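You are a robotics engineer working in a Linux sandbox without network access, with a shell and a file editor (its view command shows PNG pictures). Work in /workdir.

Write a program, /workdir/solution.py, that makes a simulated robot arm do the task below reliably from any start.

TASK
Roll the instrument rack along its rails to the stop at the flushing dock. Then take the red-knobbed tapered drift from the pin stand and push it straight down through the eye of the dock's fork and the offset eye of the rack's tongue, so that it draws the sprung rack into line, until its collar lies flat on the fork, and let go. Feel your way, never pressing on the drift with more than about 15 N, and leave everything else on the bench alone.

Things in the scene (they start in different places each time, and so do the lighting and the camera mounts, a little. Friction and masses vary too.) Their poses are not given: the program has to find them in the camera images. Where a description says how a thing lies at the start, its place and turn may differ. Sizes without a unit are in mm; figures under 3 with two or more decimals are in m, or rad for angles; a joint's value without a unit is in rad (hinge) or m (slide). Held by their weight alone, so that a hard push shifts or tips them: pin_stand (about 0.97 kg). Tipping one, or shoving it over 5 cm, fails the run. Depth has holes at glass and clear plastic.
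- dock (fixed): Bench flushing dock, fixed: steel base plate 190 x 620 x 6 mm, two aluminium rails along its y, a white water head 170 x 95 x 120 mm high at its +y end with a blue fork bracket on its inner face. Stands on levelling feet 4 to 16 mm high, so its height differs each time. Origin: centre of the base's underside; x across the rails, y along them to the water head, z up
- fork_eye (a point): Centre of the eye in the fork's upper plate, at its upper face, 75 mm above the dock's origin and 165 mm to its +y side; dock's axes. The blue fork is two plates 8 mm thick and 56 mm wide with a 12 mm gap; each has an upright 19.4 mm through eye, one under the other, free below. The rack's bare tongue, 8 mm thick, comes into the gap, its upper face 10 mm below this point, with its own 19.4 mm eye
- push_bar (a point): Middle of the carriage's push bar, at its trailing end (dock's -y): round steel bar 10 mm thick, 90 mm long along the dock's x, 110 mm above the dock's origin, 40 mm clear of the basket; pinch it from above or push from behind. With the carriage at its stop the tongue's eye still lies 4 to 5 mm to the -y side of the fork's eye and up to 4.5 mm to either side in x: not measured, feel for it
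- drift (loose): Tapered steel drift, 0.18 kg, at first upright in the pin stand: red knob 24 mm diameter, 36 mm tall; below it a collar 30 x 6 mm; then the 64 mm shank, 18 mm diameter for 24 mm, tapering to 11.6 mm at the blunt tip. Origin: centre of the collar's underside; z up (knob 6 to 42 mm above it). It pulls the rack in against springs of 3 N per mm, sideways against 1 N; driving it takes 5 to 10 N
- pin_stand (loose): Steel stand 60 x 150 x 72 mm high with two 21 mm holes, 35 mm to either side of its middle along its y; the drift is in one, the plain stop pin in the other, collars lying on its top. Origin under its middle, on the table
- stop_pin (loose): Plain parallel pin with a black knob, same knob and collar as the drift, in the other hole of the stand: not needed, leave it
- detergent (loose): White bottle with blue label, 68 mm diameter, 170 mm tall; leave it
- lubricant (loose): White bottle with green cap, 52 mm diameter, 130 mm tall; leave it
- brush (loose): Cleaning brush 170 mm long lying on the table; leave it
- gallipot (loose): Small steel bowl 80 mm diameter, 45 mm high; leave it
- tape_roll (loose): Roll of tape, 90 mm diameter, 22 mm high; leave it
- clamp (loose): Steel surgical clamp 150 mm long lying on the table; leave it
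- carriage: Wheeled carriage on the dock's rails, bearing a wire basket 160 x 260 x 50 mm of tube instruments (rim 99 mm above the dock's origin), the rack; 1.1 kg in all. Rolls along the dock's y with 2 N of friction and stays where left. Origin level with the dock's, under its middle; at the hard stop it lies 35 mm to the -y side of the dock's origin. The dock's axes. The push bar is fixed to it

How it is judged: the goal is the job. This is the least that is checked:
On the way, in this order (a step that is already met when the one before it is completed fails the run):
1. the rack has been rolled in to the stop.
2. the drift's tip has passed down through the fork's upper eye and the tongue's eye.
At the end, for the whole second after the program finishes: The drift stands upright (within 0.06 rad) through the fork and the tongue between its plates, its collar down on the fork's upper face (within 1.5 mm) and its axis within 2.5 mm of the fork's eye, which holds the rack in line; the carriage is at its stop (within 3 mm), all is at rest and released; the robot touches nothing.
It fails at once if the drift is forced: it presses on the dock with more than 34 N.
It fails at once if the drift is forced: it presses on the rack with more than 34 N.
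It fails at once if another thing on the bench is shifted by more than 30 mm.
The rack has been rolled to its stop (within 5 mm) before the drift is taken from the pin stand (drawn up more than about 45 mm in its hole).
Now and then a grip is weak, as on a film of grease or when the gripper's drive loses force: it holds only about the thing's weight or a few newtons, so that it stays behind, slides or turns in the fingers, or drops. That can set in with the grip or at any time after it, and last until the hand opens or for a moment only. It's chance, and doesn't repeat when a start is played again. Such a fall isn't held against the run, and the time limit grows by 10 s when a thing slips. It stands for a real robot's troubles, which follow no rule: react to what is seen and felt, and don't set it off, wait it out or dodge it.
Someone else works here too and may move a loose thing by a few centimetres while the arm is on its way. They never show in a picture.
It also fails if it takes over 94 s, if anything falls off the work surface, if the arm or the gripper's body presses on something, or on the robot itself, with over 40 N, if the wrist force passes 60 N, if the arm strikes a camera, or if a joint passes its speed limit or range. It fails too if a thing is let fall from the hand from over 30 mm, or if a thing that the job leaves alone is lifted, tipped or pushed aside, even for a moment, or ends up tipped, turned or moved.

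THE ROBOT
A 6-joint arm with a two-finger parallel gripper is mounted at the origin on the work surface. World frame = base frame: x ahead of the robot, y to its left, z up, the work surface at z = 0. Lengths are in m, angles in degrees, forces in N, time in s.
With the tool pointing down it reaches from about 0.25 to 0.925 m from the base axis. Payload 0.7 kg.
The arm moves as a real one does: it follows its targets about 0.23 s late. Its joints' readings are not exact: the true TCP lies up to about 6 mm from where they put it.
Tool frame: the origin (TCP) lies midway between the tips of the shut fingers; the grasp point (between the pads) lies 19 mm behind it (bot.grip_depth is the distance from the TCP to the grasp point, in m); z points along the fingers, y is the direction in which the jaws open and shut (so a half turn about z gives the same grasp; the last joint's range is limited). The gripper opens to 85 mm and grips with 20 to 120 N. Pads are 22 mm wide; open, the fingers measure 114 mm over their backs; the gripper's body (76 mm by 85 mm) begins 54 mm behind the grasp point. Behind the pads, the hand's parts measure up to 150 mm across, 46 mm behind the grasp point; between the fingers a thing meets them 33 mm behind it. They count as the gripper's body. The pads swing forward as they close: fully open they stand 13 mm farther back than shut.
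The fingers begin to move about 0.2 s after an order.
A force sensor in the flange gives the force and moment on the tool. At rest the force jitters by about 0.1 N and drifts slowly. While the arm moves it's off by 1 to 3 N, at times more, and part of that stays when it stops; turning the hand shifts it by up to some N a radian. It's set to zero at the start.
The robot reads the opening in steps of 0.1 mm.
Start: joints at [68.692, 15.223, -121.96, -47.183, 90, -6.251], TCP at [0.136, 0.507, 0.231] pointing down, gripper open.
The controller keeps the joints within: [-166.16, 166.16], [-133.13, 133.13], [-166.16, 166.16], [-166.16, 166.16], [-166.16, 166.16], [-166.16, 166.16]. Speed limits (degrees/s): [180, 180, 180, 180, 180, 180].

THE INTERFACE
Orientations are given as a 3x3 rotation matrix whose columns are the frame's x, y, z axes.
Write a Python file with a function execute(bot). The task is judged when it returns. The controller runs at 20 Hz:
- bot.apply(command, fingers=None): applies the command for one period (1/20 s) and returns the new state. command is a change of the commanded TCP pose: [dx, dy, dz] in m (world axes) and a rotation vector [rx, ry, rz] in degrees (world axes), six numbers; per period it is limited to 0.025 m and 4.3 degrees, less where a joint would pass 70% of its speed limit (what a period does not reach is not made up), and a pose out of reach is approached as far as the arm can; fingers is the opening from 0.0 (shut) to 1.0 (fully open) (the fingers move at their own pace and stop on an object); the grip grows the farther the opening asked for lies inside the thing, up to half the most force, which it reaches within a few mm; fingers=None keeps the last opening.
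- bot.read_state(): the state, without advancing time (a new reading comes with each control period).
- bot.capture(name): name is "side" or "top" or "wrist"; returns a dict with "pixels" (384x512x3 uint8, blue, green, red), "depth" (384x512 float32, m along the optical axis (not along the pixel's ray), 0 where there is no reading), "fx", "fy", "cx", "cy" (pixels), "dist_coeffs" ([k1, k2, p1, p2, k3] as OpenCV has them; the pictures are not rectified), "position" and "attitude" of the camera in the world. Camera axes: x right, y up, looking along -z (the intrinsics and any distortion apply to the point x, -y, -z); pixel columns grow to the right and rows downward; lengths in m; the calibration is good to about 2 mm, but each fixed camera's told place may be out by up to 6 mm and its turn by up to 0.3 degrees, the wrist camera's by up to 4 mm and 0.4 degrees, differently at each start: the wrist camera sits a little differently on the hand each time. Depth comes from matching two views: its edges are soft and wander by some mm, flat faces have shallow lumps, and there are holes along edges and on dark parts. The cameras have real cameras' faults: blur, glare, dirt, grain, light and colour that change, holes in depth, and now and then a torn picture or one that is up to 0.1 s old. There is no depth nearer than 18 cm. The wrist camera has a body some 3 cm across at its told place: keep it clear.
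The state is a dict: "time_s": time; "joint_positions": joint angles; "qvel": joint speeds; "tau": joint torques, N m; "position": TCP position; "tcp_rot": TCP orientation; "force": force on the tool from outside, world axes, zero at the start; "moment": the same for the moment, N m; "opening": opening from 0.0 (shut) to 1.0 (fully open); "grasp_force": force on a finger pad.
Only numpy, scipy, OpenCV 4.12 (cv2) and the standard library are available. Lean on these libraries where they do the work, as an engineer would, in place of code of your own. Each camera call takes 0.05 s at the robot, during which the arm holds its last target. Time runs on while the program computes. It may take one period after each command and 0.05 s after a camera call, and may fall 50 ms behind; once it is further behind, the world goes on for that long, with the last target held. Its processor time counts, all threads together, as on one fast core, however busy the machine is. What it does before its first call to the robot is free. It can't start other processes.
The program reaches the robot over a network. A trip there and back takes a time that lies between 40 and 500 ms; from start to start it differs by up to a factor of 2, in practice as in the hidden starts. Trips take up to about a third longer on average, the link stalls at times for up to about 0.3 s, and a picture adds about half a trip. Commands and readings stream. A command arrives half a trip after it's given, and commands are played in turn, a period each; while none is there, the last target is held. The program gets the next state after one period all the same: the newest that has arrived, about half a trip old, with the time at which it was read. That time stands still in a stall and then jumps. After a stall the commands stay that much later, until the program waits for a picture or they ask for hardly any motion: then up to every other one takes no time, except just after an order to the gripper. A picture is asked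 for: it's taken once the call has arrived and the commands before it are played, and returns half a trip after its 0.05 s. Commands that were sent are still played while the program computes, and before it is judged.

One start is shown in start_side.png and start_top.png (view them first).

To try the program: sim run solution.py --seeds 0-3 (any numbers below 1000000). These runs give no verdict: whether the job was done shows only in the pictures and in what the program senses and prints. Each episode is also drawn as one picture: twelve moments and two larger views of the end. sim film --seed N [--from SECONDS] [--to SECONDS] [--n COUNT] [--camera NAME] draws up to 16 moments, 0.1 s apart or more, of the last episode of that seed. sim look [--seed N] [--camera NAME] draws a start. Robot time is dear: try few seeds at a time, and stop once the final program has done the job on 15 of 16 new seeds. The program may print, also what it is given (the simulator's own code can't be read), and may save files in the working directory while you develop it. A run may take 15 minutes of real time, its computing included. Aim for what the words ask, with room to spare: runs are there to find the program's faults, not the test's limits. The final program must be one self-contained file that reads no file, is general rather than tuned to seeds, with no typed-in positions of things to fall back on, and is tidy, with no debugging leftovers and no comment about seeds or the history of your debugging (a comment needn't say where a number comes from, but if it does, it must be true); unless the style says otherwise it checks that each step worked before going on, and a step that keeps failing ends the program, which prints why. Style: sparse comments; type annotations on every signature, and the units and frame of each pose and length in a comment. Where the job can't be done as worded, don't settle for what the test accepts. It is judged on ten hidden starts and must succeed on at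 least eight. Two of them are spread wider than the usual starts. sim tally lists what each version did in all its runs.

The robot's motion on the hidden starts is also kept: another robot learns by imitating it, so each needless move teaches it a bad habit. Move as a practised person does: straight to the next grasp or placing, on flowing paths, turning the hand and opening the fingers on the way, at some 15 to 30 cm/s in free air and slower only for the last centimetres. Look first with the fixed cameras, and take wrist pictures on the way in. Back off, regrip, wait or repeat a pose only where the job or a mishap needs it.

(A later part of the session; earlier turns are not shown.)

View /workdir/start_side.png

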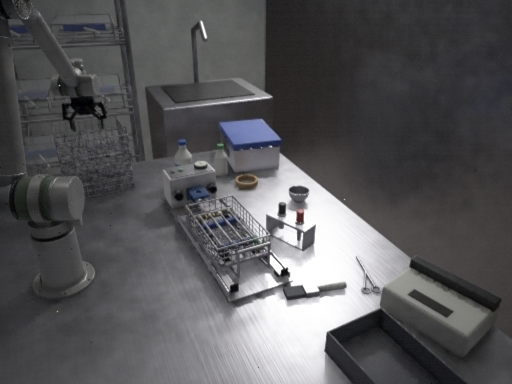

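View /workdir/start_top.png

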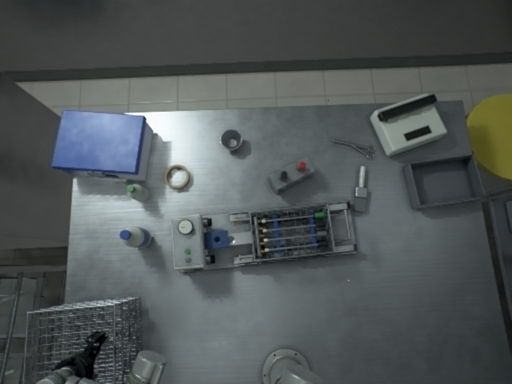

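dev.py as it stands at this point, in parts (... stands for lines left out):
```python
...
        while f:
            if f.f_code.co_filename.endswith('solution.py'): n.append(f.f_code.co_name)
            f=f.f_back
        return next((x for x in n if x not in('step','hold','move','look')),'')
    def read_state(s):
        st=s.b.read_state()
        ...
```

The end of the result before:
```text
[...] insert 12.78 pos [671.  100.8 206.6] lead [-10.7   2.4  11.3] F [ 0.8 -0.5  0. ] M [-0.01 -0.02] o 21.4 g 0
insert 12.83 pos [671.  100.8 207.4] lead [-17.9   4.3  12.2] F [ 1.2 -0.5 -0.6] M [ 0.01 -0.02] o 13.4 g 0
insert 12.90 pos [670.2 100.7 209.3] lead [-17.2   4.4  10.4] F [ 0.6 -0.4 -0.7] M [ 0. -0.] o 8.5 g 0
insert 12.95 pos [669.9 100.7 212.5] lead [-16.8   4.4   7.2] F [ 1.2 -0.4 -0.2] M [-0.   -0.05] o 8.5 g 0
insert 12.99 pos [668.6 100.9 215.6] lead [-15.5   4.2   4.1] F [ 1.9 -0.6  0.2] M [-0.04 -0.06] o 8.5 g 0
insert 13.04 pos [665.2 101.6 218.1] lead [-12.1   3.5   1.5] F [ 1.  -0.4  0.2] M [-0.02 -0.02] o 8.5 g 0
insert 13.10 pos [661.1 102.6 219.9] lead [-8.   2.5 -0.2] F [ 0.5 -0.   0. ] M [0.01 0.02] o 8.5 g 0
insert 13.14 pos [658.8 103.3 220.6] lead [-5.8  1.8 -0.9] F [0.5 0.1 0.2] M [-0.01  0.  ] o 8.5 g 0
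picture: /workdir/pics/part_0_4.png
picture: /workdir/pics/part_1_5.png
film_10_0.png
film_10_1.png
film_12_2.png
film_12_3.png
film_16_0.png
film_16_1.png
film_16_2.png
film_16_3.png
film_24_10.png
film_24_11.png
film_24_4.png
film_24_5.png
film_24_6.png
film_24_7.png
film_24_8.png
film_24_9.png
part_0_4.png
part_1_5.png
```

View /workdir/pics/part_0_4.png

View /workdir/pics/part_1_5.png

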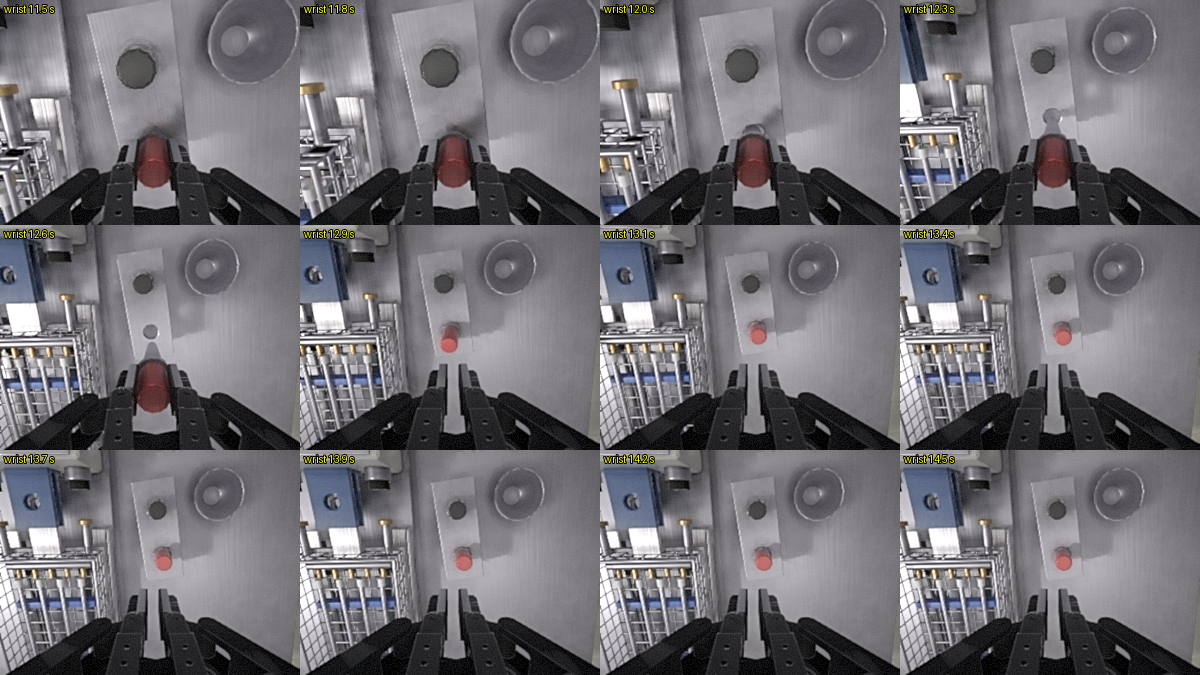

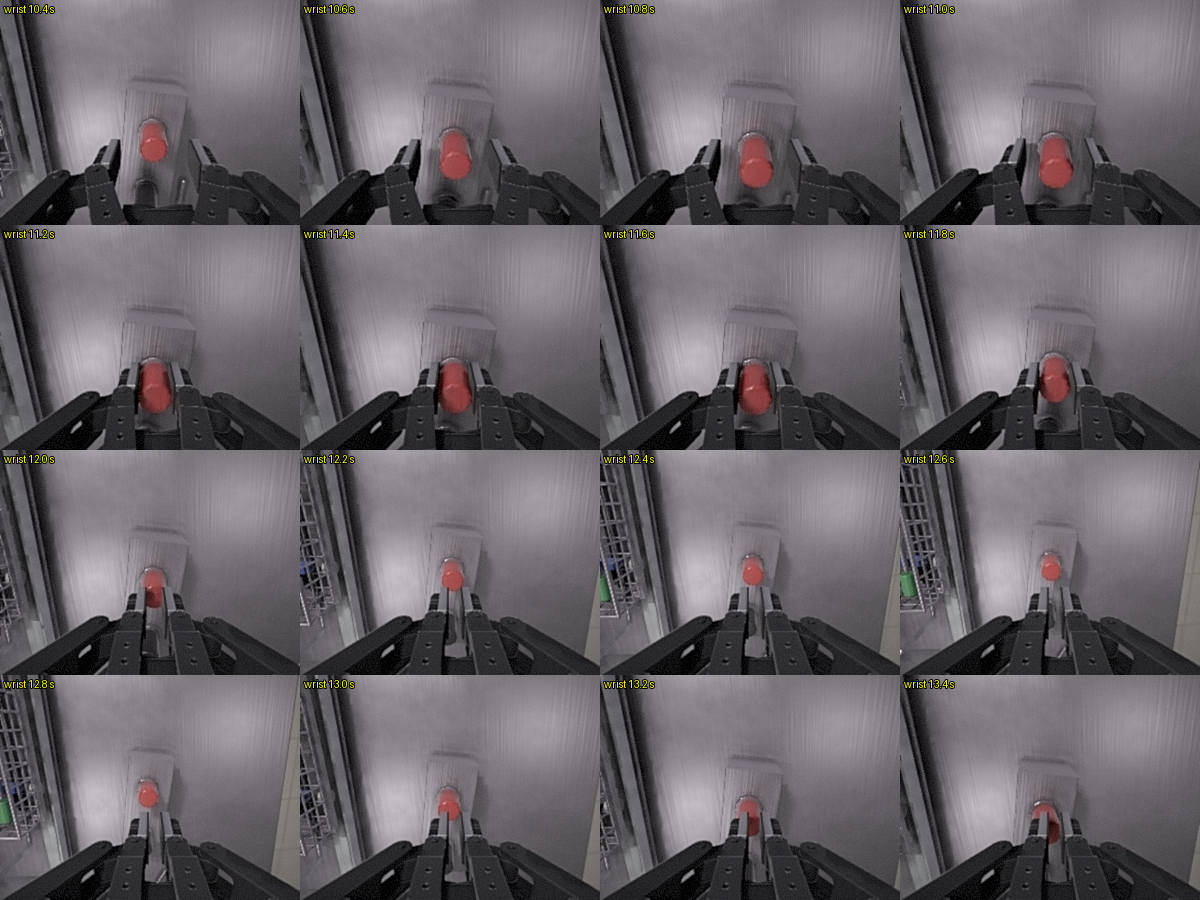

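```bash
cd /workdir; cat > edl.py <<'E'
class Ed:
    def __init__(e): e.s=open('solution.py').read()
    def rep(e,a,b):
        assert e.s.count(a)==1,(e.s.count(a),a)
        e.s=e.s.replace(a,b)
    def cut(e,a,b,new):
        i=e.s.index(a); j=e.s.index(b,i) if b else len(e.s)
        e.s=e.s[:i]+new+e.s[j:]
    def save(e): open('solution.py','w').write(e.s)
E
cat > drop.py <<'E'
import sys,os; sys.path.insert(0,'/workdir')
import dev, numpy as np
def execute(bot):
    k=0
    while True:
        try: open(f'/workdir/d/lock{k}','x'); break
        except FileExistsError: k+=1
    N=[10,14,18,24,12,16,30,8][k%8]
    def hook(b):
        orig=b.b.apply; st={'n':0,'done':False}
        class W:
            def __getattr__(s,a): return getattr(bot,a)
            def apply(s,c,f=None):
                if b.log and b.log[-1][2]=='insert_drift' and not st['done']:
                    st['n']+=1
                    if st['n']==N-5: f=.33; print('inject',N)
                    if st['n']==N-2: f=.1; st['done']=True
                return orig(c,f)
        b.b=W()
    dev.execute(bot,hook)
E
python3 - <<'E'
from edl import Ed
e=Ed()
e.rep('''            raise StepFailed("the drift was dropped")''','''            arm.hold(1.0, OPEN); arm.move(arm.target+.05*UP); arm.hold(1.5); arm.bot.capture("wrist"); arm.bot.capture("top")
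            raise StepFailed("the drift was dropped")''')
e.rep('''        arm.move(knob + 0.055 * UP, rotation=dock.hand, fingers=OPEN, blend=0.004)
''','''        arm.move(knob + 0.055 * UP, rotation=dock.hand, fingers=OPEN, blend=0.004)
        arm.open_hand()
''')
e.rep('''    def move(self''','''    def open_hand(self) -> None:
        for _ in range(40):
            if abs(self.state["opening"] - OPEN) < 0.03:
                return
            self.hold(PERIOD, OPEN)
        raise StepFailed("the fingers do not open")

    def move(self''')
e.rep("    arm.hold(0.4, fingers=OPEN)\n","    arm.open_hand()\n")
e.save()
E
sim run drop.py --seeds 12-15 | grep -v "drawn\|dbg"
```

```text
seed 12: ran (19.06 s, 0.66 s of it while the program computed)
  peaks (forces smoothed over 0.04 s; joint_speed as a share of its limit): {'wrist_N': 13.54, 'joint_speed': 0.3}
  printed:
    inject 24
    stopped: the drift was dropped
    log 14 pics 8
seed 13: ran (18.77 s, 0.58 s of it while the program computed)
  peaks (forces smoothed over 0.04 s; joint_speed as a share of its limit): {'wrist_N': 14.25, 'joint_speed': 0.28}
  printed:
    inject 10
    stopped: the drift was dropped
    log 11 pics 8
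seed 14: ran (18.21 s, 0.34 s of it while the program computed)
  peaks (forces smoothed over 0.04 s; joint_speed as a share of its limit): {'wrist_N': 15.63, 'joint_speed': 0.29}
  printed:
    inject 14
    stopped: the drift was dropped
    log 12 pics 8
seed 15: ran (19.42 s, 0.45 s of it while the program computed)
  peaks (forces smoothed over 0.04 s; joint_speed as a share of its limit): {'wrist_N': 20.08, 'joint_speed': 0.29}
  printed:
    inject 18
    stopped: the drift was dropped
    log 13 pics 8
4 run
```

```bash
cd /workdir; cat > v.py <<'E'
from u import *
import sys
rows=[]
for k in sys.argv[1:]:
    log,pics=pickle.load(open(f'd/r{k}.pkl','rb')); w,t=pics[-2][1],pics[-1][1]
    rows.append(np.hstack([w['pixels'],hm(cloud(w)[...,2]),cv2.resize(t['pixels'][100:292,130:386],None,fx=2,fy=2)]))
cv2.imwrite('d/a.png',np.vstack(rows))
E
python3 v.py 11 12 13 14
```

View /workdir/d/a.png

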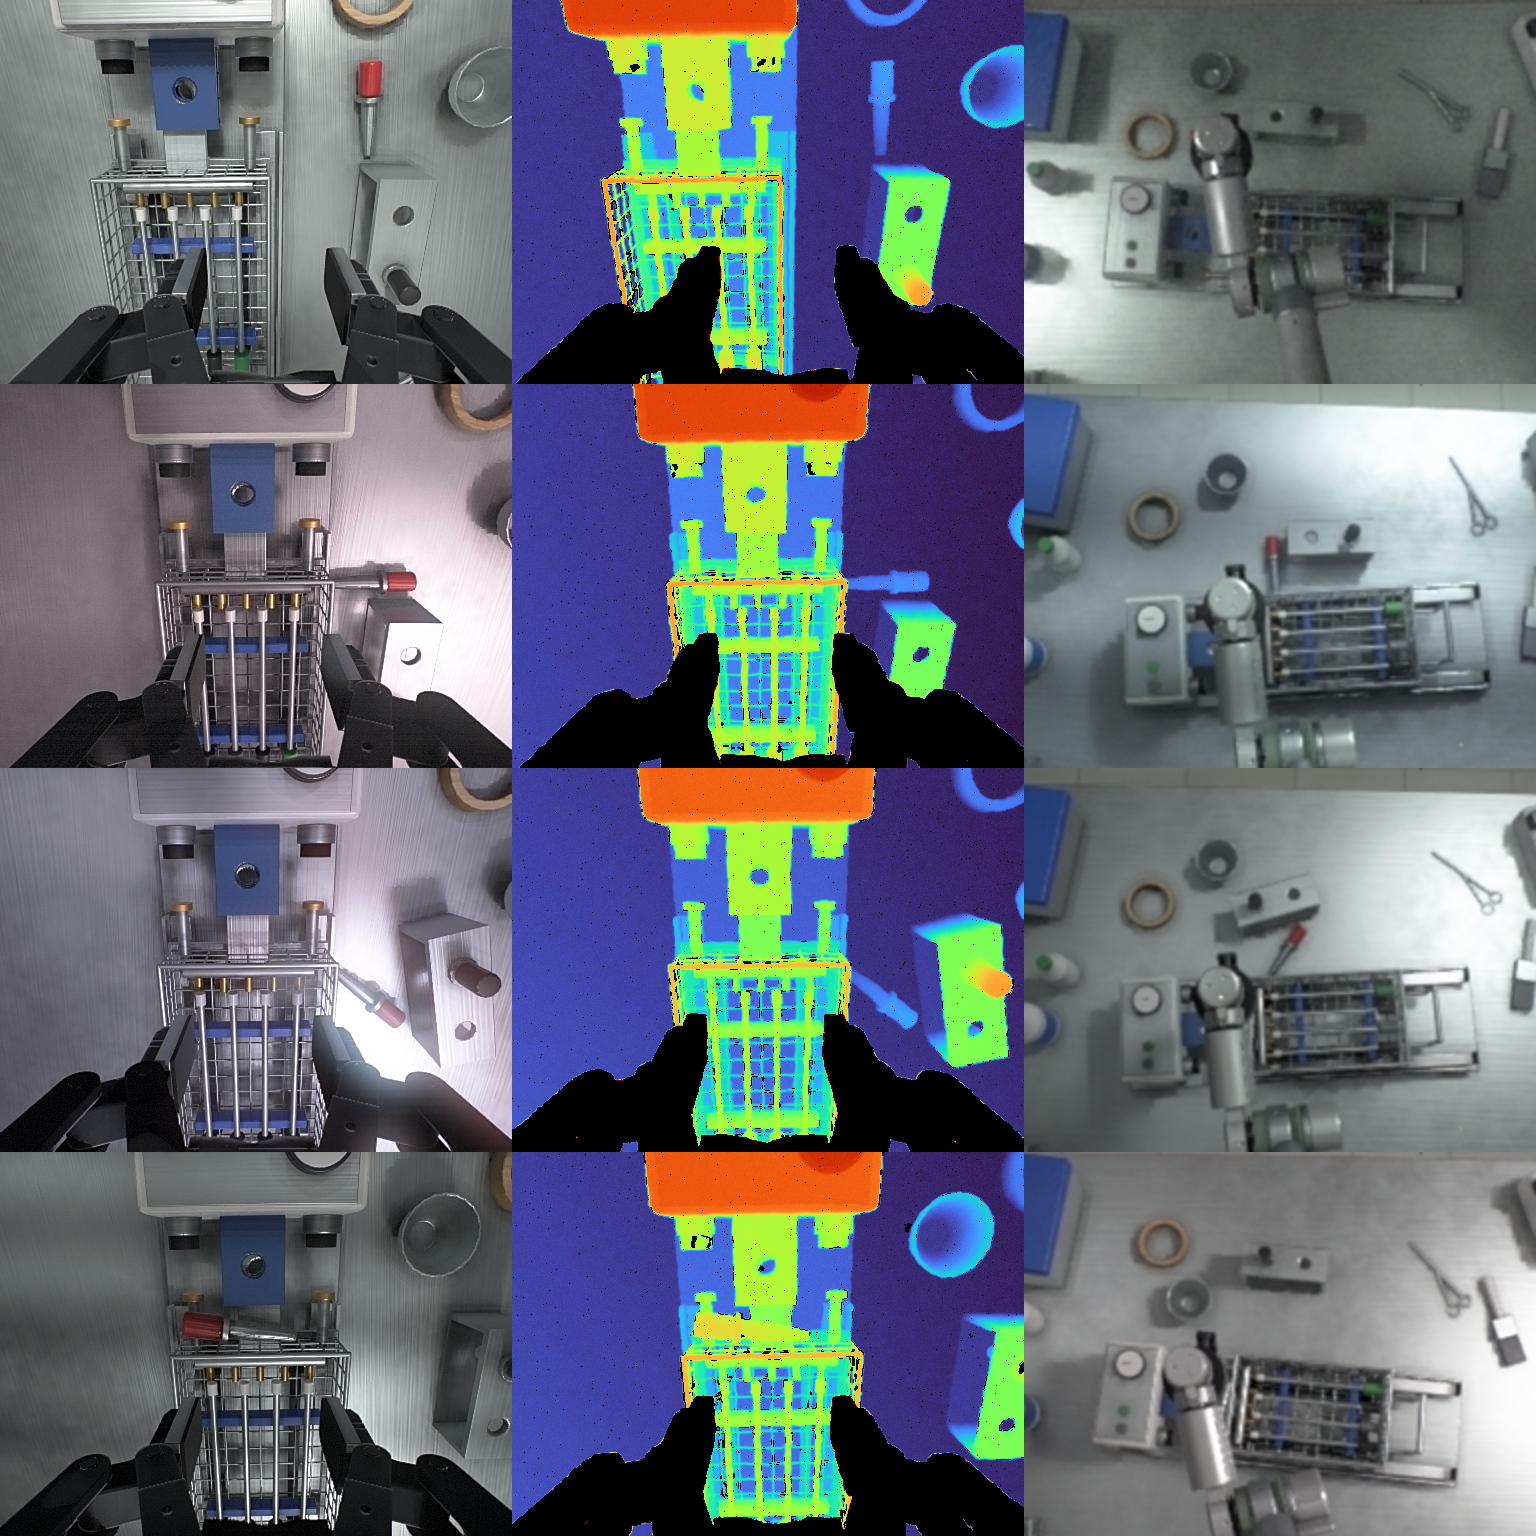

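```bash
cd /workdir; cp solution.py v2.py; python3 - <<'E'
from edl import Ed
e=Ed()
e.rep('''KNOB_RADIUS, SHANK_RADIUS, TIP_RADIUS = 0.012, 0.009, 0.0058
STAND_HEIGHT = 0.072
''','''KNOB_RADIUS, SHANK_RADIUS, TIP_RADIUS = 0.012, 0.009, 0.0058
COLLAR_RADIUS, COLLAR_TOP = 0.015, 0.006
DRIFT_WEIGHT = 1.8  # N
STAND_HEIGHT, STAND_HOLE_RADIUS = 0.072, 0.0105
''')
e.rep('OPEN, GRIP, SHUT = 0.62, 0.1, 0.0','OPEN, NARROW, GRIP, SHUT = 0.62, 0.48, 0.1, 0.0')
e.rep('''LEVER = 0.22  # m, from the force sensor down to where the drift bears on the eyes
''','''SEARCH_HEIGHT = 0.25  # m, TCP above the table: room to turn the hand over anything there
SENSOR_TO_TCP = 0.18  # m
''')
e.rep('''own weight included
''','''own weight included
MOST_LEAN = np.radians(52)  # of the hand, when it stands a fallen drift up
HAND_BOXES = [  # tool frame, mm: x, y and z ranges, with the fingers NARROW
    ((-12, 12), (19, 35), (-45, 0)), ((-12, 12), (-35, -19), (-45, 0)),  # fingers
    ((-20, 20), (-55, 55), (-65, -45)), ((-20, 20), (-75, 75), (-110, -65)),  # their links
    ((-40, 40), (-45, 45), (-200, -72)),  # body
    ((40, 102), (-25, 25), (-165, -120)),  # camera
    ((-70, 70), (-70, 70), (-330, -200)),  # wrist
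]
''')
e.rep('''# ---------------------------------------------------------------- seeing
''','''@dataclass
class Drift:
    origin: Array  # centre of the collar's underside, world, m
    axis: Array  # unit vector from tip to knob, world

    def at(self, height: float) -> Array:
        """The point (world, m) on its axis `height` (m) above the collar's underside."""
        return self.origin + height * self.axis


# ---------------------------------------------------------------- seeing
''')
e.cut('def find_knob','def jaw_offset','''def find_knob(view: View, low: float, high: float, noise: float = 0.002) -> Optional[Array]:
    """Centre of the upright red knob's top (world, m), between the heights `low` and `high` (m).

    `noise` (m) is how rough the depth is.
    """
    x, y, z = np.moveaxis(view.points, -1, 0)
    near = (z > low - 0.012) & (z < high) & (np.hypot(x, y) < 0.95)
    score = cv2.blur(np.where(near, redness(view), 0.0), (5, 5))
    row, column = np.unravel_index(np.argmax(score), score.shape)
    if score[row, column] < 0.025:
        return None
    around = np.s_[max(row - 3, 0):row + 4, max(column - 3, 0):column + 4]
    centre = np.median(view.points[around][near[around]], axis=0)
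    points = view.points[near]
    points = points[np.linalg.norm((points - centre)[:, :2], axis=1) < 2.4 * KNOB_RADIUS]
    top = points[abs(points[:, 2] - np.percentile(points[:, 2], 75)) < noise]
    if len(top) < 10 or np.median(top[:, 2]) < low:
        return None
    radii = 2 * np.sqrt(np.linalg.eigvalsh(np.cov(top[:, :2].T)))
    if np.any(abs(radii - KNOB_RADIUS) > 0.0015 + 0.6 * noise):
        return None
    return np.array([*top[:, :2].mean(axis=0), np.median(top[:, 2])])


''')
e.rep('''# ---------------------------------------------------------------- moving
''','''@lru_cache(maxsize=None)
def drift_profile() -> spatial.cKDTree:
    """The drift's outline as (height on its axis, radius), m."""
    corners = np.array([
        (-SHANK, 0), (-SHANK, TIP_RADIUS), (TAPER - SHANK, SHANK_RADIUS), (0, SHANK_RADIUS), (0, COLLAR_RADIUS),
        (COLLAR_TOP, COLLAR_RADIUS), (COLLAR_TOP, KNOB_RADIUS), (KNOB_TOP, KNOB_RADIUS), (KNOB_TOP, 0)])
    return spatial.cKDTree(np.linspace(corners[:-1], corners[1:], 150).reshape(-1, 2))


def off_drift(points: Array, drift: Drift) -> Array:
    """Distance (m, at most 0.02) of world points from the drift's surface."""
    height = (points - drift.origin) @ drift.axis
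    radius = np.linalg.norm(np.cross(points - drift.origin, drift.axis), axis=1)
    distance, _ = drift_profile().query(np.column_stack([height, radius]), distance_upper_bound=0.02)
    return np.minimum(distance, 0.02)


def find_drift(view: View) -> Optional[Drift]:
    """The drift, however it lies: its shape fitted to the points on and around the red knob."""
    red = largest_patch((redness(view) > 0.05) & (view.points[..., 2] < 0.2))
    if red.sum() < 80:
        return None
    knob = view.points[red][::1 + red.sum() // 200]
    sight = knob.mean(axis=0) - view.position
    middle = knob.mean(axis=0) + 0.009 * sight / np.linalg.norm(sight)
    steel = view.points[(np.linalg.norm(view.points - middle, axis=-1) < 0.095) & ~red]
    steel = steel[::1 + len(steel) // 2500]

    def misfit(drift: Drift) -> float:
        return (np.minimum(off_drift(knob, drift), 0.003).mean() * red.sum()
                + np.minimum(off_drift(steel, drift), 0.003).mean() * area)

    def refine(start: Drift) -> Drift:
        points = np.vstack([knob, steel[off_drift(steel, start) < 0.006]])
        across = linalg.null_space(start.axis[None])

        def posed(change: Array) -> Drift:
            axis = start.axis + across @ change[3:] / SHANK
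            return Drift(start.origin + change[:3], axis / np.linalg.norm(axis))

        return posed(optimize.least_squares(lambda change: off_drift(points, posed(change)), np.full(5, 0.0002),
                                            loss="cauchy", f_scale=0.0007, diff_step=0.05, max_nfev=20).x)

    area = np.sum(np.linalg.norm(view.points - middle, axis=-1) < 0.095)
    axes = [Rotation.from_euler("yz", [slope, turn], degrees=True).apply(UP)
            for slope in (0, 25, 50, 70, 82, 95, 110) for turn in range(0, 360, 12 if slope else 360)]
    starts = sorted((Drift(middle - (KNOB_TOP + COLLAR_TOP) / 2 * axis, axis) for axis in axes), key=misfit)
    drift = min((refine(refine(start)) for start in starts[:3]), key=misfit)
    return drift if np.median(off_drift(knob, drift)) < 0.0015 else None


def find_hole(view: View, expected: Array) -> Optional[Array]:
    """Centre of the stand's empty hole at its top face (world, m), near `expected`."""
    offset = view.points - expected
    close = (np.linalg.norm(offset[..., :2], axis=-1) < 0.028) & (abs(offset[..., 2]) < 0.012)
    if close.sum() < 300:
        return None
    top = np.median(view.points[close, 2])
    face = ndimage.binary_closing(abs(view.points[..., 2] - top) < 0.002)
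    labels, _ = ndimage.label(ndimage.binary_fill_holes(face) & ~face)
    for label in np.flatnonzero(np.bincount(labels.ravel())[1:] > 100) + 1:
        rays = view.rays[labels == label] @ view.attitude.T
        points = view.position + rays * (top - view.position[2]) / rays[:, 2:]
        radii = 2 * np.sqrt(np.linalg.eigvalsh(np.cov(points[:, :2].T)))
        if np.all(abs(radii - STAND_HOLE_RADIUS) < 0.003) and np.linalg.norm(points.mean(axis=0) - expected) < 0.045:
            return points.mean(axis=0)
    return None


class Bench:
    """Heights (m) of what stands on the bench, on a grid over the world's x and y."""

    CELL, CORNER, SHAPE = 0.004, np.array([-0.2, -1.0]), (350, 500)
    HAND = np.vstack([np.stack(np.meshgrid(*[np.linspace(*side, 11) for side in box]), -1).reshape(-1, 3)
                      for box in HAND_BOXES]) / 1000

    def __init__(self, overview: View) -> None:
        self.heights = np.full(self.SHAPE, np.nan)
        self.update(overview)

    def cells(self, points: Array) -> tuple[Array, Array]:
        return tuple(np.clip((points[:, :2] - self.CORNER) / self.CELL, 0, np.array(self.SHAPE) - 1).astype(int).T)

    def update(self, view: View, drift: Optional[Drift] = None) -> None:
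        """Enter what a view shows, but for the drift and the smeared depth around the fingers."""
        blind = ndimage.binary_opening(np.isnan(view.points[..., 2]), iterations=3)
        points = view.points[~ndimage.binary_dilation(blind, iterations=5) & (view.points[..., 2] > -0.03)]
        if drift is not None:
            near = np.linalg.norm(points - drift.origin, axis=1) < SHANK + 0.01
            points[near, 2] *= off_drift(points[near], drift) > 0.004
        seen = np.full(self.SHAPE, np.nan)
        np.fmax.at(seen, self.cells(points), points[:, 2])
        self.heights = np.where(np.isnan(seen), self.heights, seen)
        self.padded = ndimage.maximum_filter(np.nan_to_num(self.heights), 3)

    def clearance(self, tcp: Array, rotation: Array) -> float:
        """How far (m) the hand could sink from this world pose before it met something."""
        points = tcp + self.HAND @ rotation.T
        return float(np.min(points[:, 2] - self.padded[self.cells(points)]))

    def clear_spot(self, near: Array) -> Array:
        """A roomy place on the table (world, m) within easy reach, not far from `near`."""
        table = ndimage.binary_closing(self.heights < 0.012, iterations=2) & (self.padded < 0.02)
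        room = ndimage.distance_transform_edt(table) * self.CELL
        places = np.moveaxis(np.indices(self.SHAPE), 0, -1) * self.CELL + self.CORNER
        easy = (abs(np.linalg.norm(places, axis=-1) - 0.56) < 0.14) & (places[..., 0] > 0.2)
        score = easy * (1 + np.minimum(room, 0.15) - 0.08 * np.linalg.norm(places - near[:2], axis=-1))
        return np.array([*places[np.unravel_index(np.argmax(score), self.SHAPE)], 0.0])


# ---------------------------------------------------------------- moving


def heading(rotation: Array) -> float:
    """The hand's turn (rad) about the world's z; zero with the camera towards +x."""
    return float(np.arctan2(rotation[0, 1], -rotation[1, 1]))


def turn_between(start: Array, goal: Array) -> Array:
    """Rotation vector (world, rad) towards `goal`, the way round that the last joint allows."""
    swing = (heading(goal) - heading(start)) * UP
    return swing + Rotation.from_matrix(Rotation.from_rotvec(-swing).as_matrix() @ goal @ start.T).as_rotvec()


def reachable(tcp: Array, rotation: Array) -> bool:
    """Whether the wrist's place and the last joint's angle suit the arm at this world pose."""
    wrist = tcp - 0.27 * rotation[:, 2]
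    return 0.33 < np.hypot(*wrist[:2]) < 0.82 and abs(heading(rotation) - np.arctan2(wrist[1], wrist[0])) < 2.2
''')
e.rep('from scipy import ndimage, optimize','from scipy import linalg, ndimage, optimize, spatial')
e.rep('Rotation.from_matrix(rotation @ self.rotation.T).as_rotvec()\n            angle','turn_between(self.rotation, rotation)\n            angle')
e.rep('if distance <= blend or (distance < 1e-4 and angle < 1e-3):','if distance <= max(blend, 1e-4) and angle <= max(5 * blend, 1e-3):')
e.cut('    def open_hand','    def move(self','''    def open_hand(self, fingers: float = OPEN) -> None:
        for _ in range(40):
            if abs(self.state["opening"] - fingers) < 0.03:
                return
            self.hold(PERIOD, fingers)
        raise StepFailed("the fingers do not open")

    def close_hand(self) -> None:
        self.hold(0.25, GRIP)
        self.move(self.target + 0.001 * UP)  # the pads swing forward as they close
        for _ in range(20):
            self.hold(PERIOD)
            if self.state["grasp_force"] > 30:
                return

    def empty(self) -> bool:
        """Whether the closed fingers are without the knob."""
        return abs(self.opening - 2 * KNOB_RADIUS) > 0.005

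''')
e.rep('''        moment = self.state["moment"]
        return np.array([-moment[1] / LEVER, moment[0] / LEVER, self.state["force"][2]])
''','''        moment, lift = self.state["moment"], self.state["force"][2]
        x, y, z = SENSOR_TO_TCP * self.rotation[:, 2] - 0.04 * UP  # sensor to mid-shank
        return np.array([(x * lift + moment[1]) / z, (y * lift - moment[0]) / z, lift])
''')
e.rep('''        self.fresh = True
''','''        self.fresh = True
        self.jaws = 0.0  # m, tool y at which the wrist camera sees the middle of the jaws
''')
e.cut('    def look(self','class Grip','''    def glance(self, find: Callable[[View], Optional[Found]], camera: str = "wrist",
               tries: int = TRIES) -> Optional[Found]:
        for _ in range(tries):
            found = find(View(self.bot.capture(camera)))
            if found is not None:
                return found
        return None

    def look(self, what: str, find: Callable[[View], Optional[Found]], camera: str = "wrist") -> Found:
        found = self.glance(find, camera)
        if found is None:
            raise StepFailed(f"cannot see {what} with the {camera} camera")
        return found


''')
e.rep('''knob: Array) -> None:
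        """`knob` is the top of the upright knob (world, m) that the hand has just closed on."""
        self.arm = arm
''','''knob: Array, unloaded: Array) -> None:
        """The hand has just closed on the upright knob, whose top is at `knob` (world, m)."""
        self.arm = arm
        self.unloaded = unloaded  # what the arm's load reads (world, N) with the drift hanging free
''')
e.rep('arm.look("wrist", "the knob in the hand", self.bearing)','arm.look("the knob in the hand", self.bearing)')
e.rep('arm.look("wrist", "the push bar"','arm.look("the push bar"')
e.rep('''    heading = (dock.bar - arm.target) * [1, 1, 0]
    arm.move(arm.target + 0.06 * heading / np.linalg.norm(heading)''','''    way = (dock.bar - arm.target) * [1, 1, 0]
    arm.move(arm.target + 0.06 * way / np.linalg.norm(way)''')
e.cut('def survey','def roll_rack','''def survey(view: View) -> Optional[tuple[Dock, Array, View]]:
    """The dock and the top of the red knob (world, m) in a top view, and that view levelled."""
    view.level()
    height = STAND_HEIGHT + KNOB_TOP
    dock, knob = find_dock(view), find_knob(view, height - 0.012, height + 0.015, noise=0.007)
    return None if dock is None or knob is None else (dock, knob, view)


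''')
e.cut('def holding',None,'''def sight_knob(arm: Arm, dock: Dock, knob: Array) -> Optional[Array]:
    """Bring the open hand over the upright knob expected at `knob`; where its top is (world, m)."""
    def sight(view: View) -> Optional[Array]:
        arm.jaws = jaw_offset(view, *arm.pose_in(view), arm.opening)
        return find_knob(view, knob[2] - 0.015, knob[2] + 0.02)

    for _ in range(TRIES):
        arm.move(knob + 0.055 * UP, rotation=dock.hand, fingers=OPEN, blend=0.004)
        arm.open_hand()
        seen = arm.glance(sight)
        print("dbg moved", None if seen is None else (seen - knob).round(4), round(arm.jaws, 4))
        if seen is None or np.linalg.norm((seen - knob)[:2]) < 0.018:
            return seen
        knob = seen
    raise StepFailed("the red knob does not stay in one place")


def grip_knob(arm: Arm, dock: Dock, knob: Array) -> Optional[Grip]:
    """Come down on the upright knob whose top is at `knob` (world, m) and close the hand."""
    over = knob - arm.jaws * dock.hand[:, 1]
    arm.move(over + 0.02 * UP, speed=0.15, rotation=dock.hand, blend=0.01)
    arm.move(over - GRIP_LENGTH * UP, speed=0.12, rotation=dock.hand)
    arm.hold(0.15)
    unloaded = arm.load() - DRIFT_WEIGHT * UP
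    arm.close_hand()
    return None if arm.empty() else Grip(arm, knob, unloaded)


def let_go(arm: Arm) -> None:
    """Open the hand and draw it back to where the wrist camera has depth on the knob."""
    arm.open_hand()
    arm.move(arm.target - (GRIP_LENGTH + 0.055) * arm.rotation[:, 2], blend=0.002)


@dataclass
class Feed:
    """How the held drift is to go into a hole."""
    hole: Array  # centre of the hole's mouth, world, m
    tip: Array  # the tip from the TCP, world, m
    aim: Array  # where the tip enters, from the hole's centre, world, m
    slant: Array  # how far the tip is out per m of shank, world
    ledges: tuple[float, ...]  # depths (m) at which the tip may strand
    bottom: float  # depth (m) at which to stop if nothing is met
    doubt: float  # m by which the tip's height may be wrong


def feel_down(arm: Arm, feed: Feed, unloaded: Array, grip: Optional[Grip] = None) -> float:
    """Feed the drift down, creeping wherever it may land on something; the tip's depth (m) at the end.

    `unloaded` is the arm's load (world, N) with the drift hanging free.
    """
    reach, doubt = -feed.tip[2], feed.doubt
    give, deepest, stalled = np.zeros(3), -np.inf, 0.0
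    while True:
        depth = feed.hole[2] - arm.position[2] + reach
        asked = feed.hole[2] - arm.target[2] + reach
        if depth < -doubt - 0.0005:
            unloaded = unloaded + 0.3 * (arm.load() - unloaded)
        load = arm.load() - unloaded
        press, sideways = load[2], load * [1, 1, 0]
        ledge = next((ledge for ledge in feed.ledges if depth < ledge + doubt + 0.0007), SHANK)
        clear = ledge - doubt + max(press, 0.0) / STIFFNESS - asked

        stalled = 0.0 if depth > deepest + 0.0003 else stalled + PERIOD * arm.fresh
        deepest = depth if stalled == 0.0 else deepest
        landed = clear < 0 and press > (4.0 if ledge < SHANK else PRESS_LIMIT - 1.0)
        if landed or stalled > 2.5 or asked > feed.bottom or arm.empty():
            arm.step(UP * np.clip(press, 0.0, 5.0) / STIFFNESS / PERIOD)
            return depth
        if grip is not None and asked > 0.035:
            # From here on the taper is wedged, so the drift can slide no farther out of the hand.
            arm.glance(grip.update)
            reach, doubt, grip = grip.reach, grip.doubt, None
            continue

        if clear < 0:
            pace = max((PRESS_LIMIT - press) / (STIFFNESS * LAG), 0.001)
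        else:
            pace = min(0.003 * (PRESS_LIMIT - press), 0.02 if ledge == SHANK else 0.012, 0.003 + 5.0 * clear)

        # The taper takes up the play in the eye, and the hand yields to what side load is left.
        play = EYE_RADIUS - np.interp(asked, [0, TAPER], [TIP_RADIUS, SHANK_RADIUS])
        line = (feed.hole - feed.tip + feed.slant * max(asked, 0.0)
                + feed.aim * play / max(np.linalg.norm(feed.aim), play))
        give += sideways * (1 - 0.7 / max(np.linalg.norm(sideways), 0.7)) * 0.0003 * PERIOD * arm.fresh
        arm.step((line + give - arm.target) * [1, 1, 0] * 0.5 / PERIOD - UP * pace * arm.fresh)


def enter(arm: Arm, feed: Feed, grip: Optional[Grip] = None) -> float:
    """Bring the tip over the hole and feel it in; the depth (m) it reached."""
    mouth = feed.hole + feed.aim - feed.tip
    arm.move(mouth + 0.018 * UP, speed=0.15, blend=0.004, until=arm.empty)
    arm.move(mouth + (0.0035 + feed.doubt) * UP, speed=0.06, blend=0.001, until=arm.empty)
    return feel_down(arm, feed, arm.load(), grip)


def return_to_stand(arm: Arm, hole: Array, tip: Array) -> None:
    """Lower the drift most of the way into the stand and let it go; `tip` is from the TCP (world, m)."""
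    for shift in 0.0045 * np.array([(0, 0, 0), (1, 0, 0), (-1, 0, 0), (0, 1, 0), (0, -1, 0)]):
        depth = enter(arm, Feed(hole + shift, tip, np.zeros(3), np.zeros(3), (0.0,), SHANK - 0.015, 0.003))
        print("dbg stand", depth)
        if depth > 0.03 or arm.empty():
            arm.hold(0.3)
            let_go(arm)
            return
    raise StepFailed("the drift does not go back into the stand")


def draw_drift(arm: Arm, grip: Grip, hole: Array) -> bool:
    """Lift the drift clear of the stand; False if it slipped, and was left or put back there."""
    top = np.array([*arm.target[:2], max(CARRY_HEIGHT + grip.reach, arm.target[2] + 0.04)])
    arm.move(arm.target + 0.03 * UP, speed=0.08, blend=0.01)
    arm.move(top, speed=0.2, blend=0.008, until=arm.empty)
    held = None if arm.empty() else arm.glance(grip.tip)
    if held is not None and grip.slipped:
        return_to_stand(arm, hole, arm.rotation @ held[0])
        return False
    return not arm.empty()


def insert_drift(arm: Arm, dock: Dock, grip: Grip) -> bool:
    """Carry the drift to the fork and drive it in between the eyes' centres; False if it fell."""
    def sight(view: View) -> Optional[tuple]:
        eyes, held = find_eyes(view, dock), grip.tip(view)
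        return None if eyes is None or held is None else (*eyes, *held)

    share = 0.5
    for _ in range(TRIES):
        arm.move(dock.eye - 0.045 * dock.along + (0.042 + grip.reach) * UP, until=arm.empty)
        arm.hold(0.25)
        seen = None if arm.empty() else arm.glance(sight)
        if seen is None:
            arm.hold(0.2)
            if arm.empty():
                return False
            continue
        dock.eye, offset, tip, tilt = seen
        print("dbg eyes", dock.eye.round(4), (offset @ dock.axes).round(4), tip.round(4), round(tilt, 3))
        depth = enter(arm, Feed(dock.eye, arm.rotation @ tip, share * offset, tilt * arm.rotation[:, 0],
                                (0.0, TONGUE_DEPTH), SHANK + 0.014, grip.doubt), grip)
        print("dbg depth", depth)
        if depth > TONGUE_DEPTH + 0.008:
            return True
        if arm.empty():
            return False
        on_tongue = depth > TONGUE_DEPTH / 2
        print(f"the tip stranded on the {'tongue' if on_tongue else 'fork'}; aiming again")
        share += 0.25 if on_tongue else -0.25
        arm.move(arm.target + 0.045 * UP, speed=0.12, blend=0.01)
    raise StepFailed("the drift's tip does not find the eyes")


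def drive_on(arm: Arm, dock: Dock, grip: Grip) -> None:
    """Drive a drift that is already through the tongue the rest of the way."""
    tip = (dock.eye - arm.target) * [1, 1, 0] - grip.reach * UP
    feel_down(arm, Feed(dock.eye, tip, np.zeros(3), np.zeros(3), (), SHANK + 0.014, 0.0015), grip.unloaded, grip)


# ---------------------------------------------------------------- after a fall


def rise(arm: Arm) -> None:
    arm.move(np.array([*arm.target[:2], max(arm.target[2], SEARCH_HEIGHT)]), speed=0.2, blend=0.02)


def search(arm: Arm, dock: Dock, bench: Bench, hole: Array) -> Drift:
    """Look for the drift from above: here first, then over the places it may have rolled to."""
    def sight(view: View) -> Optional[Drift]:
        drift = find_drift(view)
        bench.update(view, drift)
        return drift

    across = dock.axes[:, 0]
    rise(arm)
    for place in (arm.target, hole - 0.08 * dock.along, dock.eye - 0.1 * across - 0.1 * dock.along,
                  dock.eye + 0.15 * across + 0.05 * dock.along, dock.eye - 0.35 * dock.along):
        arm.move(np.array([*place[:2], SEARCH_HEIGHT]), rotation=dock.hand, fingers=OPEN)
        arm.hold(0.4, OPEN)
        drift = arm.glance(sight, tries=2)
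        if drift is not None:
            return drift
    raise StepFailed("the fallen drift is nowhere to be seen")


def grasp_pose(drift: Drift, pointing: Array, side: float) -> tuple[Array, Array]:
    """TCP (world, m) and rotation that pinch the knob with the fingers along `pointing`."""
    jaws = side * np.cross(pointing, drift.axis)
    jaws /= np.linalg.norm(jaws)
    return drift.at(0.025) + 0.008 * pointing, np.column_stack([np.cross(jaws, pointing), jaws, pointing])


def plan_grasp(drift: Drift, bench: Bench) -> tuple[Array, float]:
    """The free grasp whose fingers lie most nearly along the drift, as `grasp_pose` takes it."""
    options = []
    for lean in (0, 12, 24, 34, 42):
        for turn in range(0, 360, 10 if lean else 360):
            pointing = Rotation.from_euler("yz", [lean, turn], degrees=True).apply(-UP)
            skew = np.arccos(np.clip(-pointing @ drift.axis, -1, 1))
            for side in (-1, 1) if skew > 0.1 else ():
                tcp, rotation = grasp_pose(drift, pointing, side)
                if not reachable(tcp, rotation):
                    continue
                room = bench.clearance(tcp, rotation)
                # Beyond MOST_LEAN the drift has to be laid down again, and an upright hand is best for that.
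                cost = skew if skew < MOST_LEAN else 2 + lean / 100
                options.append((cost + abs(rotation[2, 1]) - 400 * min(room - 0.001, 0), room, pointing, side))
    if not options or (best := min(options, key=lambda option: option[0]))[1] < -0.003:
        raise StepFailed("the fallen drift lies where the hand cannot grip it")
    print("dbg grasp", best)
    return best[2:]


def pick_fallen(arm: Arm, bench: Bench, drift: Drift) -> Optional[Drift]:
    """Pinch the fallen drift's knob and lift it; how it then lies in the tool frame (m)."""
    pointing, side = plan_grasp(drift, bench)
    tcp, rotation = grasp_pose(drift, pointing, side)
    lookout = tcp + 0.1 * UP - 0.06 * pointing * [1, 1, 0]
    lookout += max(0.02 - bench.clearance(lookout, rotation), 0.0) * UP
    arm.move(np.array([*lookout[:2], SEARCH_HEIGHT]), rotation=rotation, fingers=NARROW, blend=0.02)
    arm.move(lookout, speed=0.2, rotation=rotation)
    arm.open_hand(NARROW)
    arm.hold(0.3)
    # Seen with the hand turned as it will grip, the camera's mounting error cancels later on.
    seen = arm.glance(find_drift, tries=2)
    print("dbg refit", drift, seen)
    if seen is None or np.linalg.norm(seen.origin - drift.origin) > 0.015 or seen.axis @ drift.axis < 0.97:
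        return None
    tcp, rotation = grasp_pose(seen, pointing, side)
    tcp = tcp - arm.jaws * rotation[:, 1]
    arm.move(tcp + 0.08 * UP, speed=0.15, rotation=rotation, blend=0.004)
    unloaded = arm.load()

    def bumped() -> bool:
        return arm.load()[2] - unloaded[2] > 5.0

    arm.move(tcp + 0.02 * UP, speed=0.06, rotation=rotation, until=bumped)
    arm.hold(0.2)
    arm.move(tcp, speed=0.008, until=bumped)
    if bumped():
        arm.velocity = np.zeros(3)
        arm.move(arm.position + 0.002 * UP)
    arm.close_hand()
    origin, axis = (seen.origin - arm.position) @ arm.rotation, seen.axis @ arm.rotation
    origin[1], axis[1] = arm.jaws, 0.0
    if arm.empty():
        arm.open_hand(NARROW)
        return None
    arm.move(arm.target + 0.04 * UP, speed=0.06, blend=0.01)
    rise(arm)
    return None if arm.empty() else Drift(origin, axis / np.linalg.norm(axis))


def aligned(rotation: Array, held: Drift, axis: Array) -> Array:
    """The nearest hand rotation that lays the `held` drift (tool frame) along the world's `axis`."""
    return Rotation.align_vectors([axis], [rotation @ held.axis])[0].as_matrix() @ rotation


def lay_down(arm: Arm, bench: Bench, held: Drift) -> None:
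    """Lay the `held` drift (tool frame) where there is room to grip it with a leaning hand."""
    spot = bench.clear_spot(arm.target)
    flat = (arm.rotation @ held.axis) * [1, 1, 0]
    rotation = aligned(arm.rotation, held, flat / np.linalg.norm(flat) + 0.14 * UP)
    tcp = spot + (COLLAR_RADIUS + 0.008) * UP - rotation @ held.origin
    tcp += max(0.008 - bench.clearance(tcp, rotation), 0.0) * UP
    arm.move(np.array([*tcp[:2], SEARCH_HEIGHT]), rotation=rotation, blend=0.03, until=arm.empty)
    arm.move(tcp + 0.02 * UP, speed=0.2, rotation=rotation, blend=0.005, until=arm.empty)
    arm.move(tcp, speed=0.04, until=arm.empty)
    arm.hold(0.2)
    arm.open_hand(NARROW)


def stand_up(arm: Arm, bench: Bench, held: Drift, hole: Array) -> Array:
    """Turn the `held` drift (tool frame) upright and put it in the stand; the hole (world, m)."""
    def merit(rotation: Array) -> float:
        tcp = hole + 0.015 * UP - rotation @ held.origin
        turn = np.linalg.norm(turn_between(arm.rotation, rotation))
        return reachable(tcp, rotation) + min(bench.clearance(tcp, rotation), 0.02) - 0.003 * turn

    upright = aligned(arm.rotation, held, UP)
    rotation = max((Rotation.from_euler("z", turn, degrees=True).as_matrix() @ upright
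                    for turn in range(0, 360, 10)), key=merit)
    tip = rotation @ held.at(-SHANK)
    lookout = np.array([*hole[:2], CARRY_HEIGHT]) - tip - 0.05 * rotation[:, 2] * [1, 1, 0]
    arm.move(lookout + 0.04 * UP, speed=0.2, rotation=rotation, blend=0.01, until=arm.empty)
    arm.move(lookout, speed=0.15, rotation=rotation, until=arm.empty)
    arm.hold(0.3)
    seen = arm.glance(lambda view: find_hole(view, hole), tries=2)
    print("dbg hole", hole, seen, merit(rotation), tip)
    hole = hole if seen is None else seen
    arm.move(np.array([*hole[:2], CARRY_HEIGHT - 0.01]) - tip, speed=0.15, blend=0.008, until=arm.empty)
    return_to_stand(arm, hole, tip)
    return hole


def recover(arm: Arm, dock: Dock, bench: Bench, hole: Array) -> Array:
    """Find the lost drift and get it upright again; the top of its knob (world, m)."""
    for _ in range(TRIES):
        drift = search(arm, dock, bench, hole)
        print("dbg found", drift, arm.state["time_s"])
        if drift.axis[2] > 0.98:
            return drift.at(KNOB_TOP)
        held = pick_fallen(arm, bench, drift)
        if held is None:
            continue
        if -held.axis[2] < np.cos(MOST_LEAN + 0.05):
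            lay_down(arm, bench, held)
            continue
        hole = stand_up(arm, bench, held, hole)
        arm.move(arm.target + 0.04 * UP, blend=0.01)
        return hole + KNOB_TOP * UP
    raise StepFailed("the fallen drift cannot be stood up again")


# ---------------------------------------------------------------- the whole


def pin_rack(arm: Arm, dock: Dock, knob: Array, overview: View) -> None:
    """Take the drift from wherever it stands and drive it until its collar is seen to be down."""
    hole = knob - KNOB_TOP * UP
    for _ in range(2 * TRIES):
        knob = None if knob is None else sight_knob(arm, dock, knob)
        if knob is None:
            print("the drift is not where it should be; looking for it")
            knob = recover(arm, dock, Bench(overview), hole)
            continue
        in_fork = np.linalg.norm((knob - dock.eye)[:2]) < 0.015
        hole = hole if in_fork else knob - KNOB_TOP * UP
        grip = grip_knob(arm, dock, knob)
        if grip is None:
            print("the fingers missed the knob")
            let_go(arm)
            continue
        if in_fork and knob[2] - dock.eye[2] < KNOB_TOP + SHANK - TONGUE_DEPTH - 0.005:
            drive_on(arm, dock, grip)
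        elif not draw_drift(arm, grip, hole):
            print("the drift slipped as it was drawn")
            knob = hole + KNOB_TOP * UP
            continue
        elif not insert_drift(arm, dock, grip):
            knob = None
            continue
        let_go(arm)
        seated = dock.eye + KNOB_TOP * UP
        knob = arm.glance(lambda view: find_knob(view, seated[2] - 0.005, seated[2] + SHANK))
        if knob is not None:
            print("dbg final", ((knob - seated) @ dock.axes).round(4))
            if abs(knob[2] - seated[2]) < 0.001 and np.linalg.norm(knob - seated) < 0.004:
                print("done: the rack is at its stop and the drift's collar is down on the fork")
                return
            print(f"the collar is still {(knob[2] - seated[2]) * 1000:.1f} mm above the fork")
    raise StepFailed("the drift could not be seated")


def execute(bot: Any) -> None:
    try:
        arm = Arm(bot)
        dock, knob, overview = arm.look("the dock and the red knob", survey, "top")
        roll_rack(arm, dock)
        pin_rack(arm, dock, knob, overview)
    except StepFailed as failure:
        print(f"stopped: {failure}")
''')
e.rep('''    def update(self, view: View) -> Optional[float]:''','''    @property
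    def doubt(self) -> float:
        """m by which the reach may be wrong."""
        return 0.003 if self.slipped else 0.0005

    def update(self, view: View) -> Optional[float]:''')
e.save()
E
sed -i "s/'move','look')/'move','look','glance','open_hand','close_hand')/" dev.py
cat > t.py <<'E'
import solution as S,pickle,time,numpy as np,cv2,sys
np.set_printoptions(suppress=True,precision=4)
ims=[]
for k in (11,12,13,14):
    log,pics=pickle.load(open(f'd/r{k}.pkl','rb')); dock,knob,ov=S.survey(S.View(pics[1][1]))
    t=time.process_time(); B=S.Bench(ov); t1=time.process_time(); v=S.View(pics[-2][1]); d=S.find_drift(v); t2=time.process_time(); B.update(v,d); t3=time.process_time()
    print(k,d,B.clear_spot(d.origin))
    try: S.plan_grasp(d,B)
    except Exception as x: print(x)
    print(np.diff([t,t1,t2,t3,time.process_time()]), S.find_hole(v,knob-[0,0,.042]), knob)
    im=pics[-2][1]['pixels'].copy()
    for p in v.project(np.array([d.at(h) for h in(-.064,0,.042)])): cv2.circle(im,tuple(p.round().astype(int)),2,(0,255,0),-1)
    ims.append(im)
from u import hm
cv2.imwrite('d/a.png',np.vstack([np.hstack(ims[:2]),np.hstack(ims[2:]),cv2.resize(hm(B.padded)[::-1,::-1],(1024,717))]))
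E
python3 t.py
```

View /workdir/d/a.png

```text
Traceback (most recent call last):
  File "/workdir/t.py", line 7, in <module>
    print(k,d,B.clear_spot(d.origin))
                           ^^^^^^^^
AttributeError: 'NoneType' object has no attribute 'origin'
```

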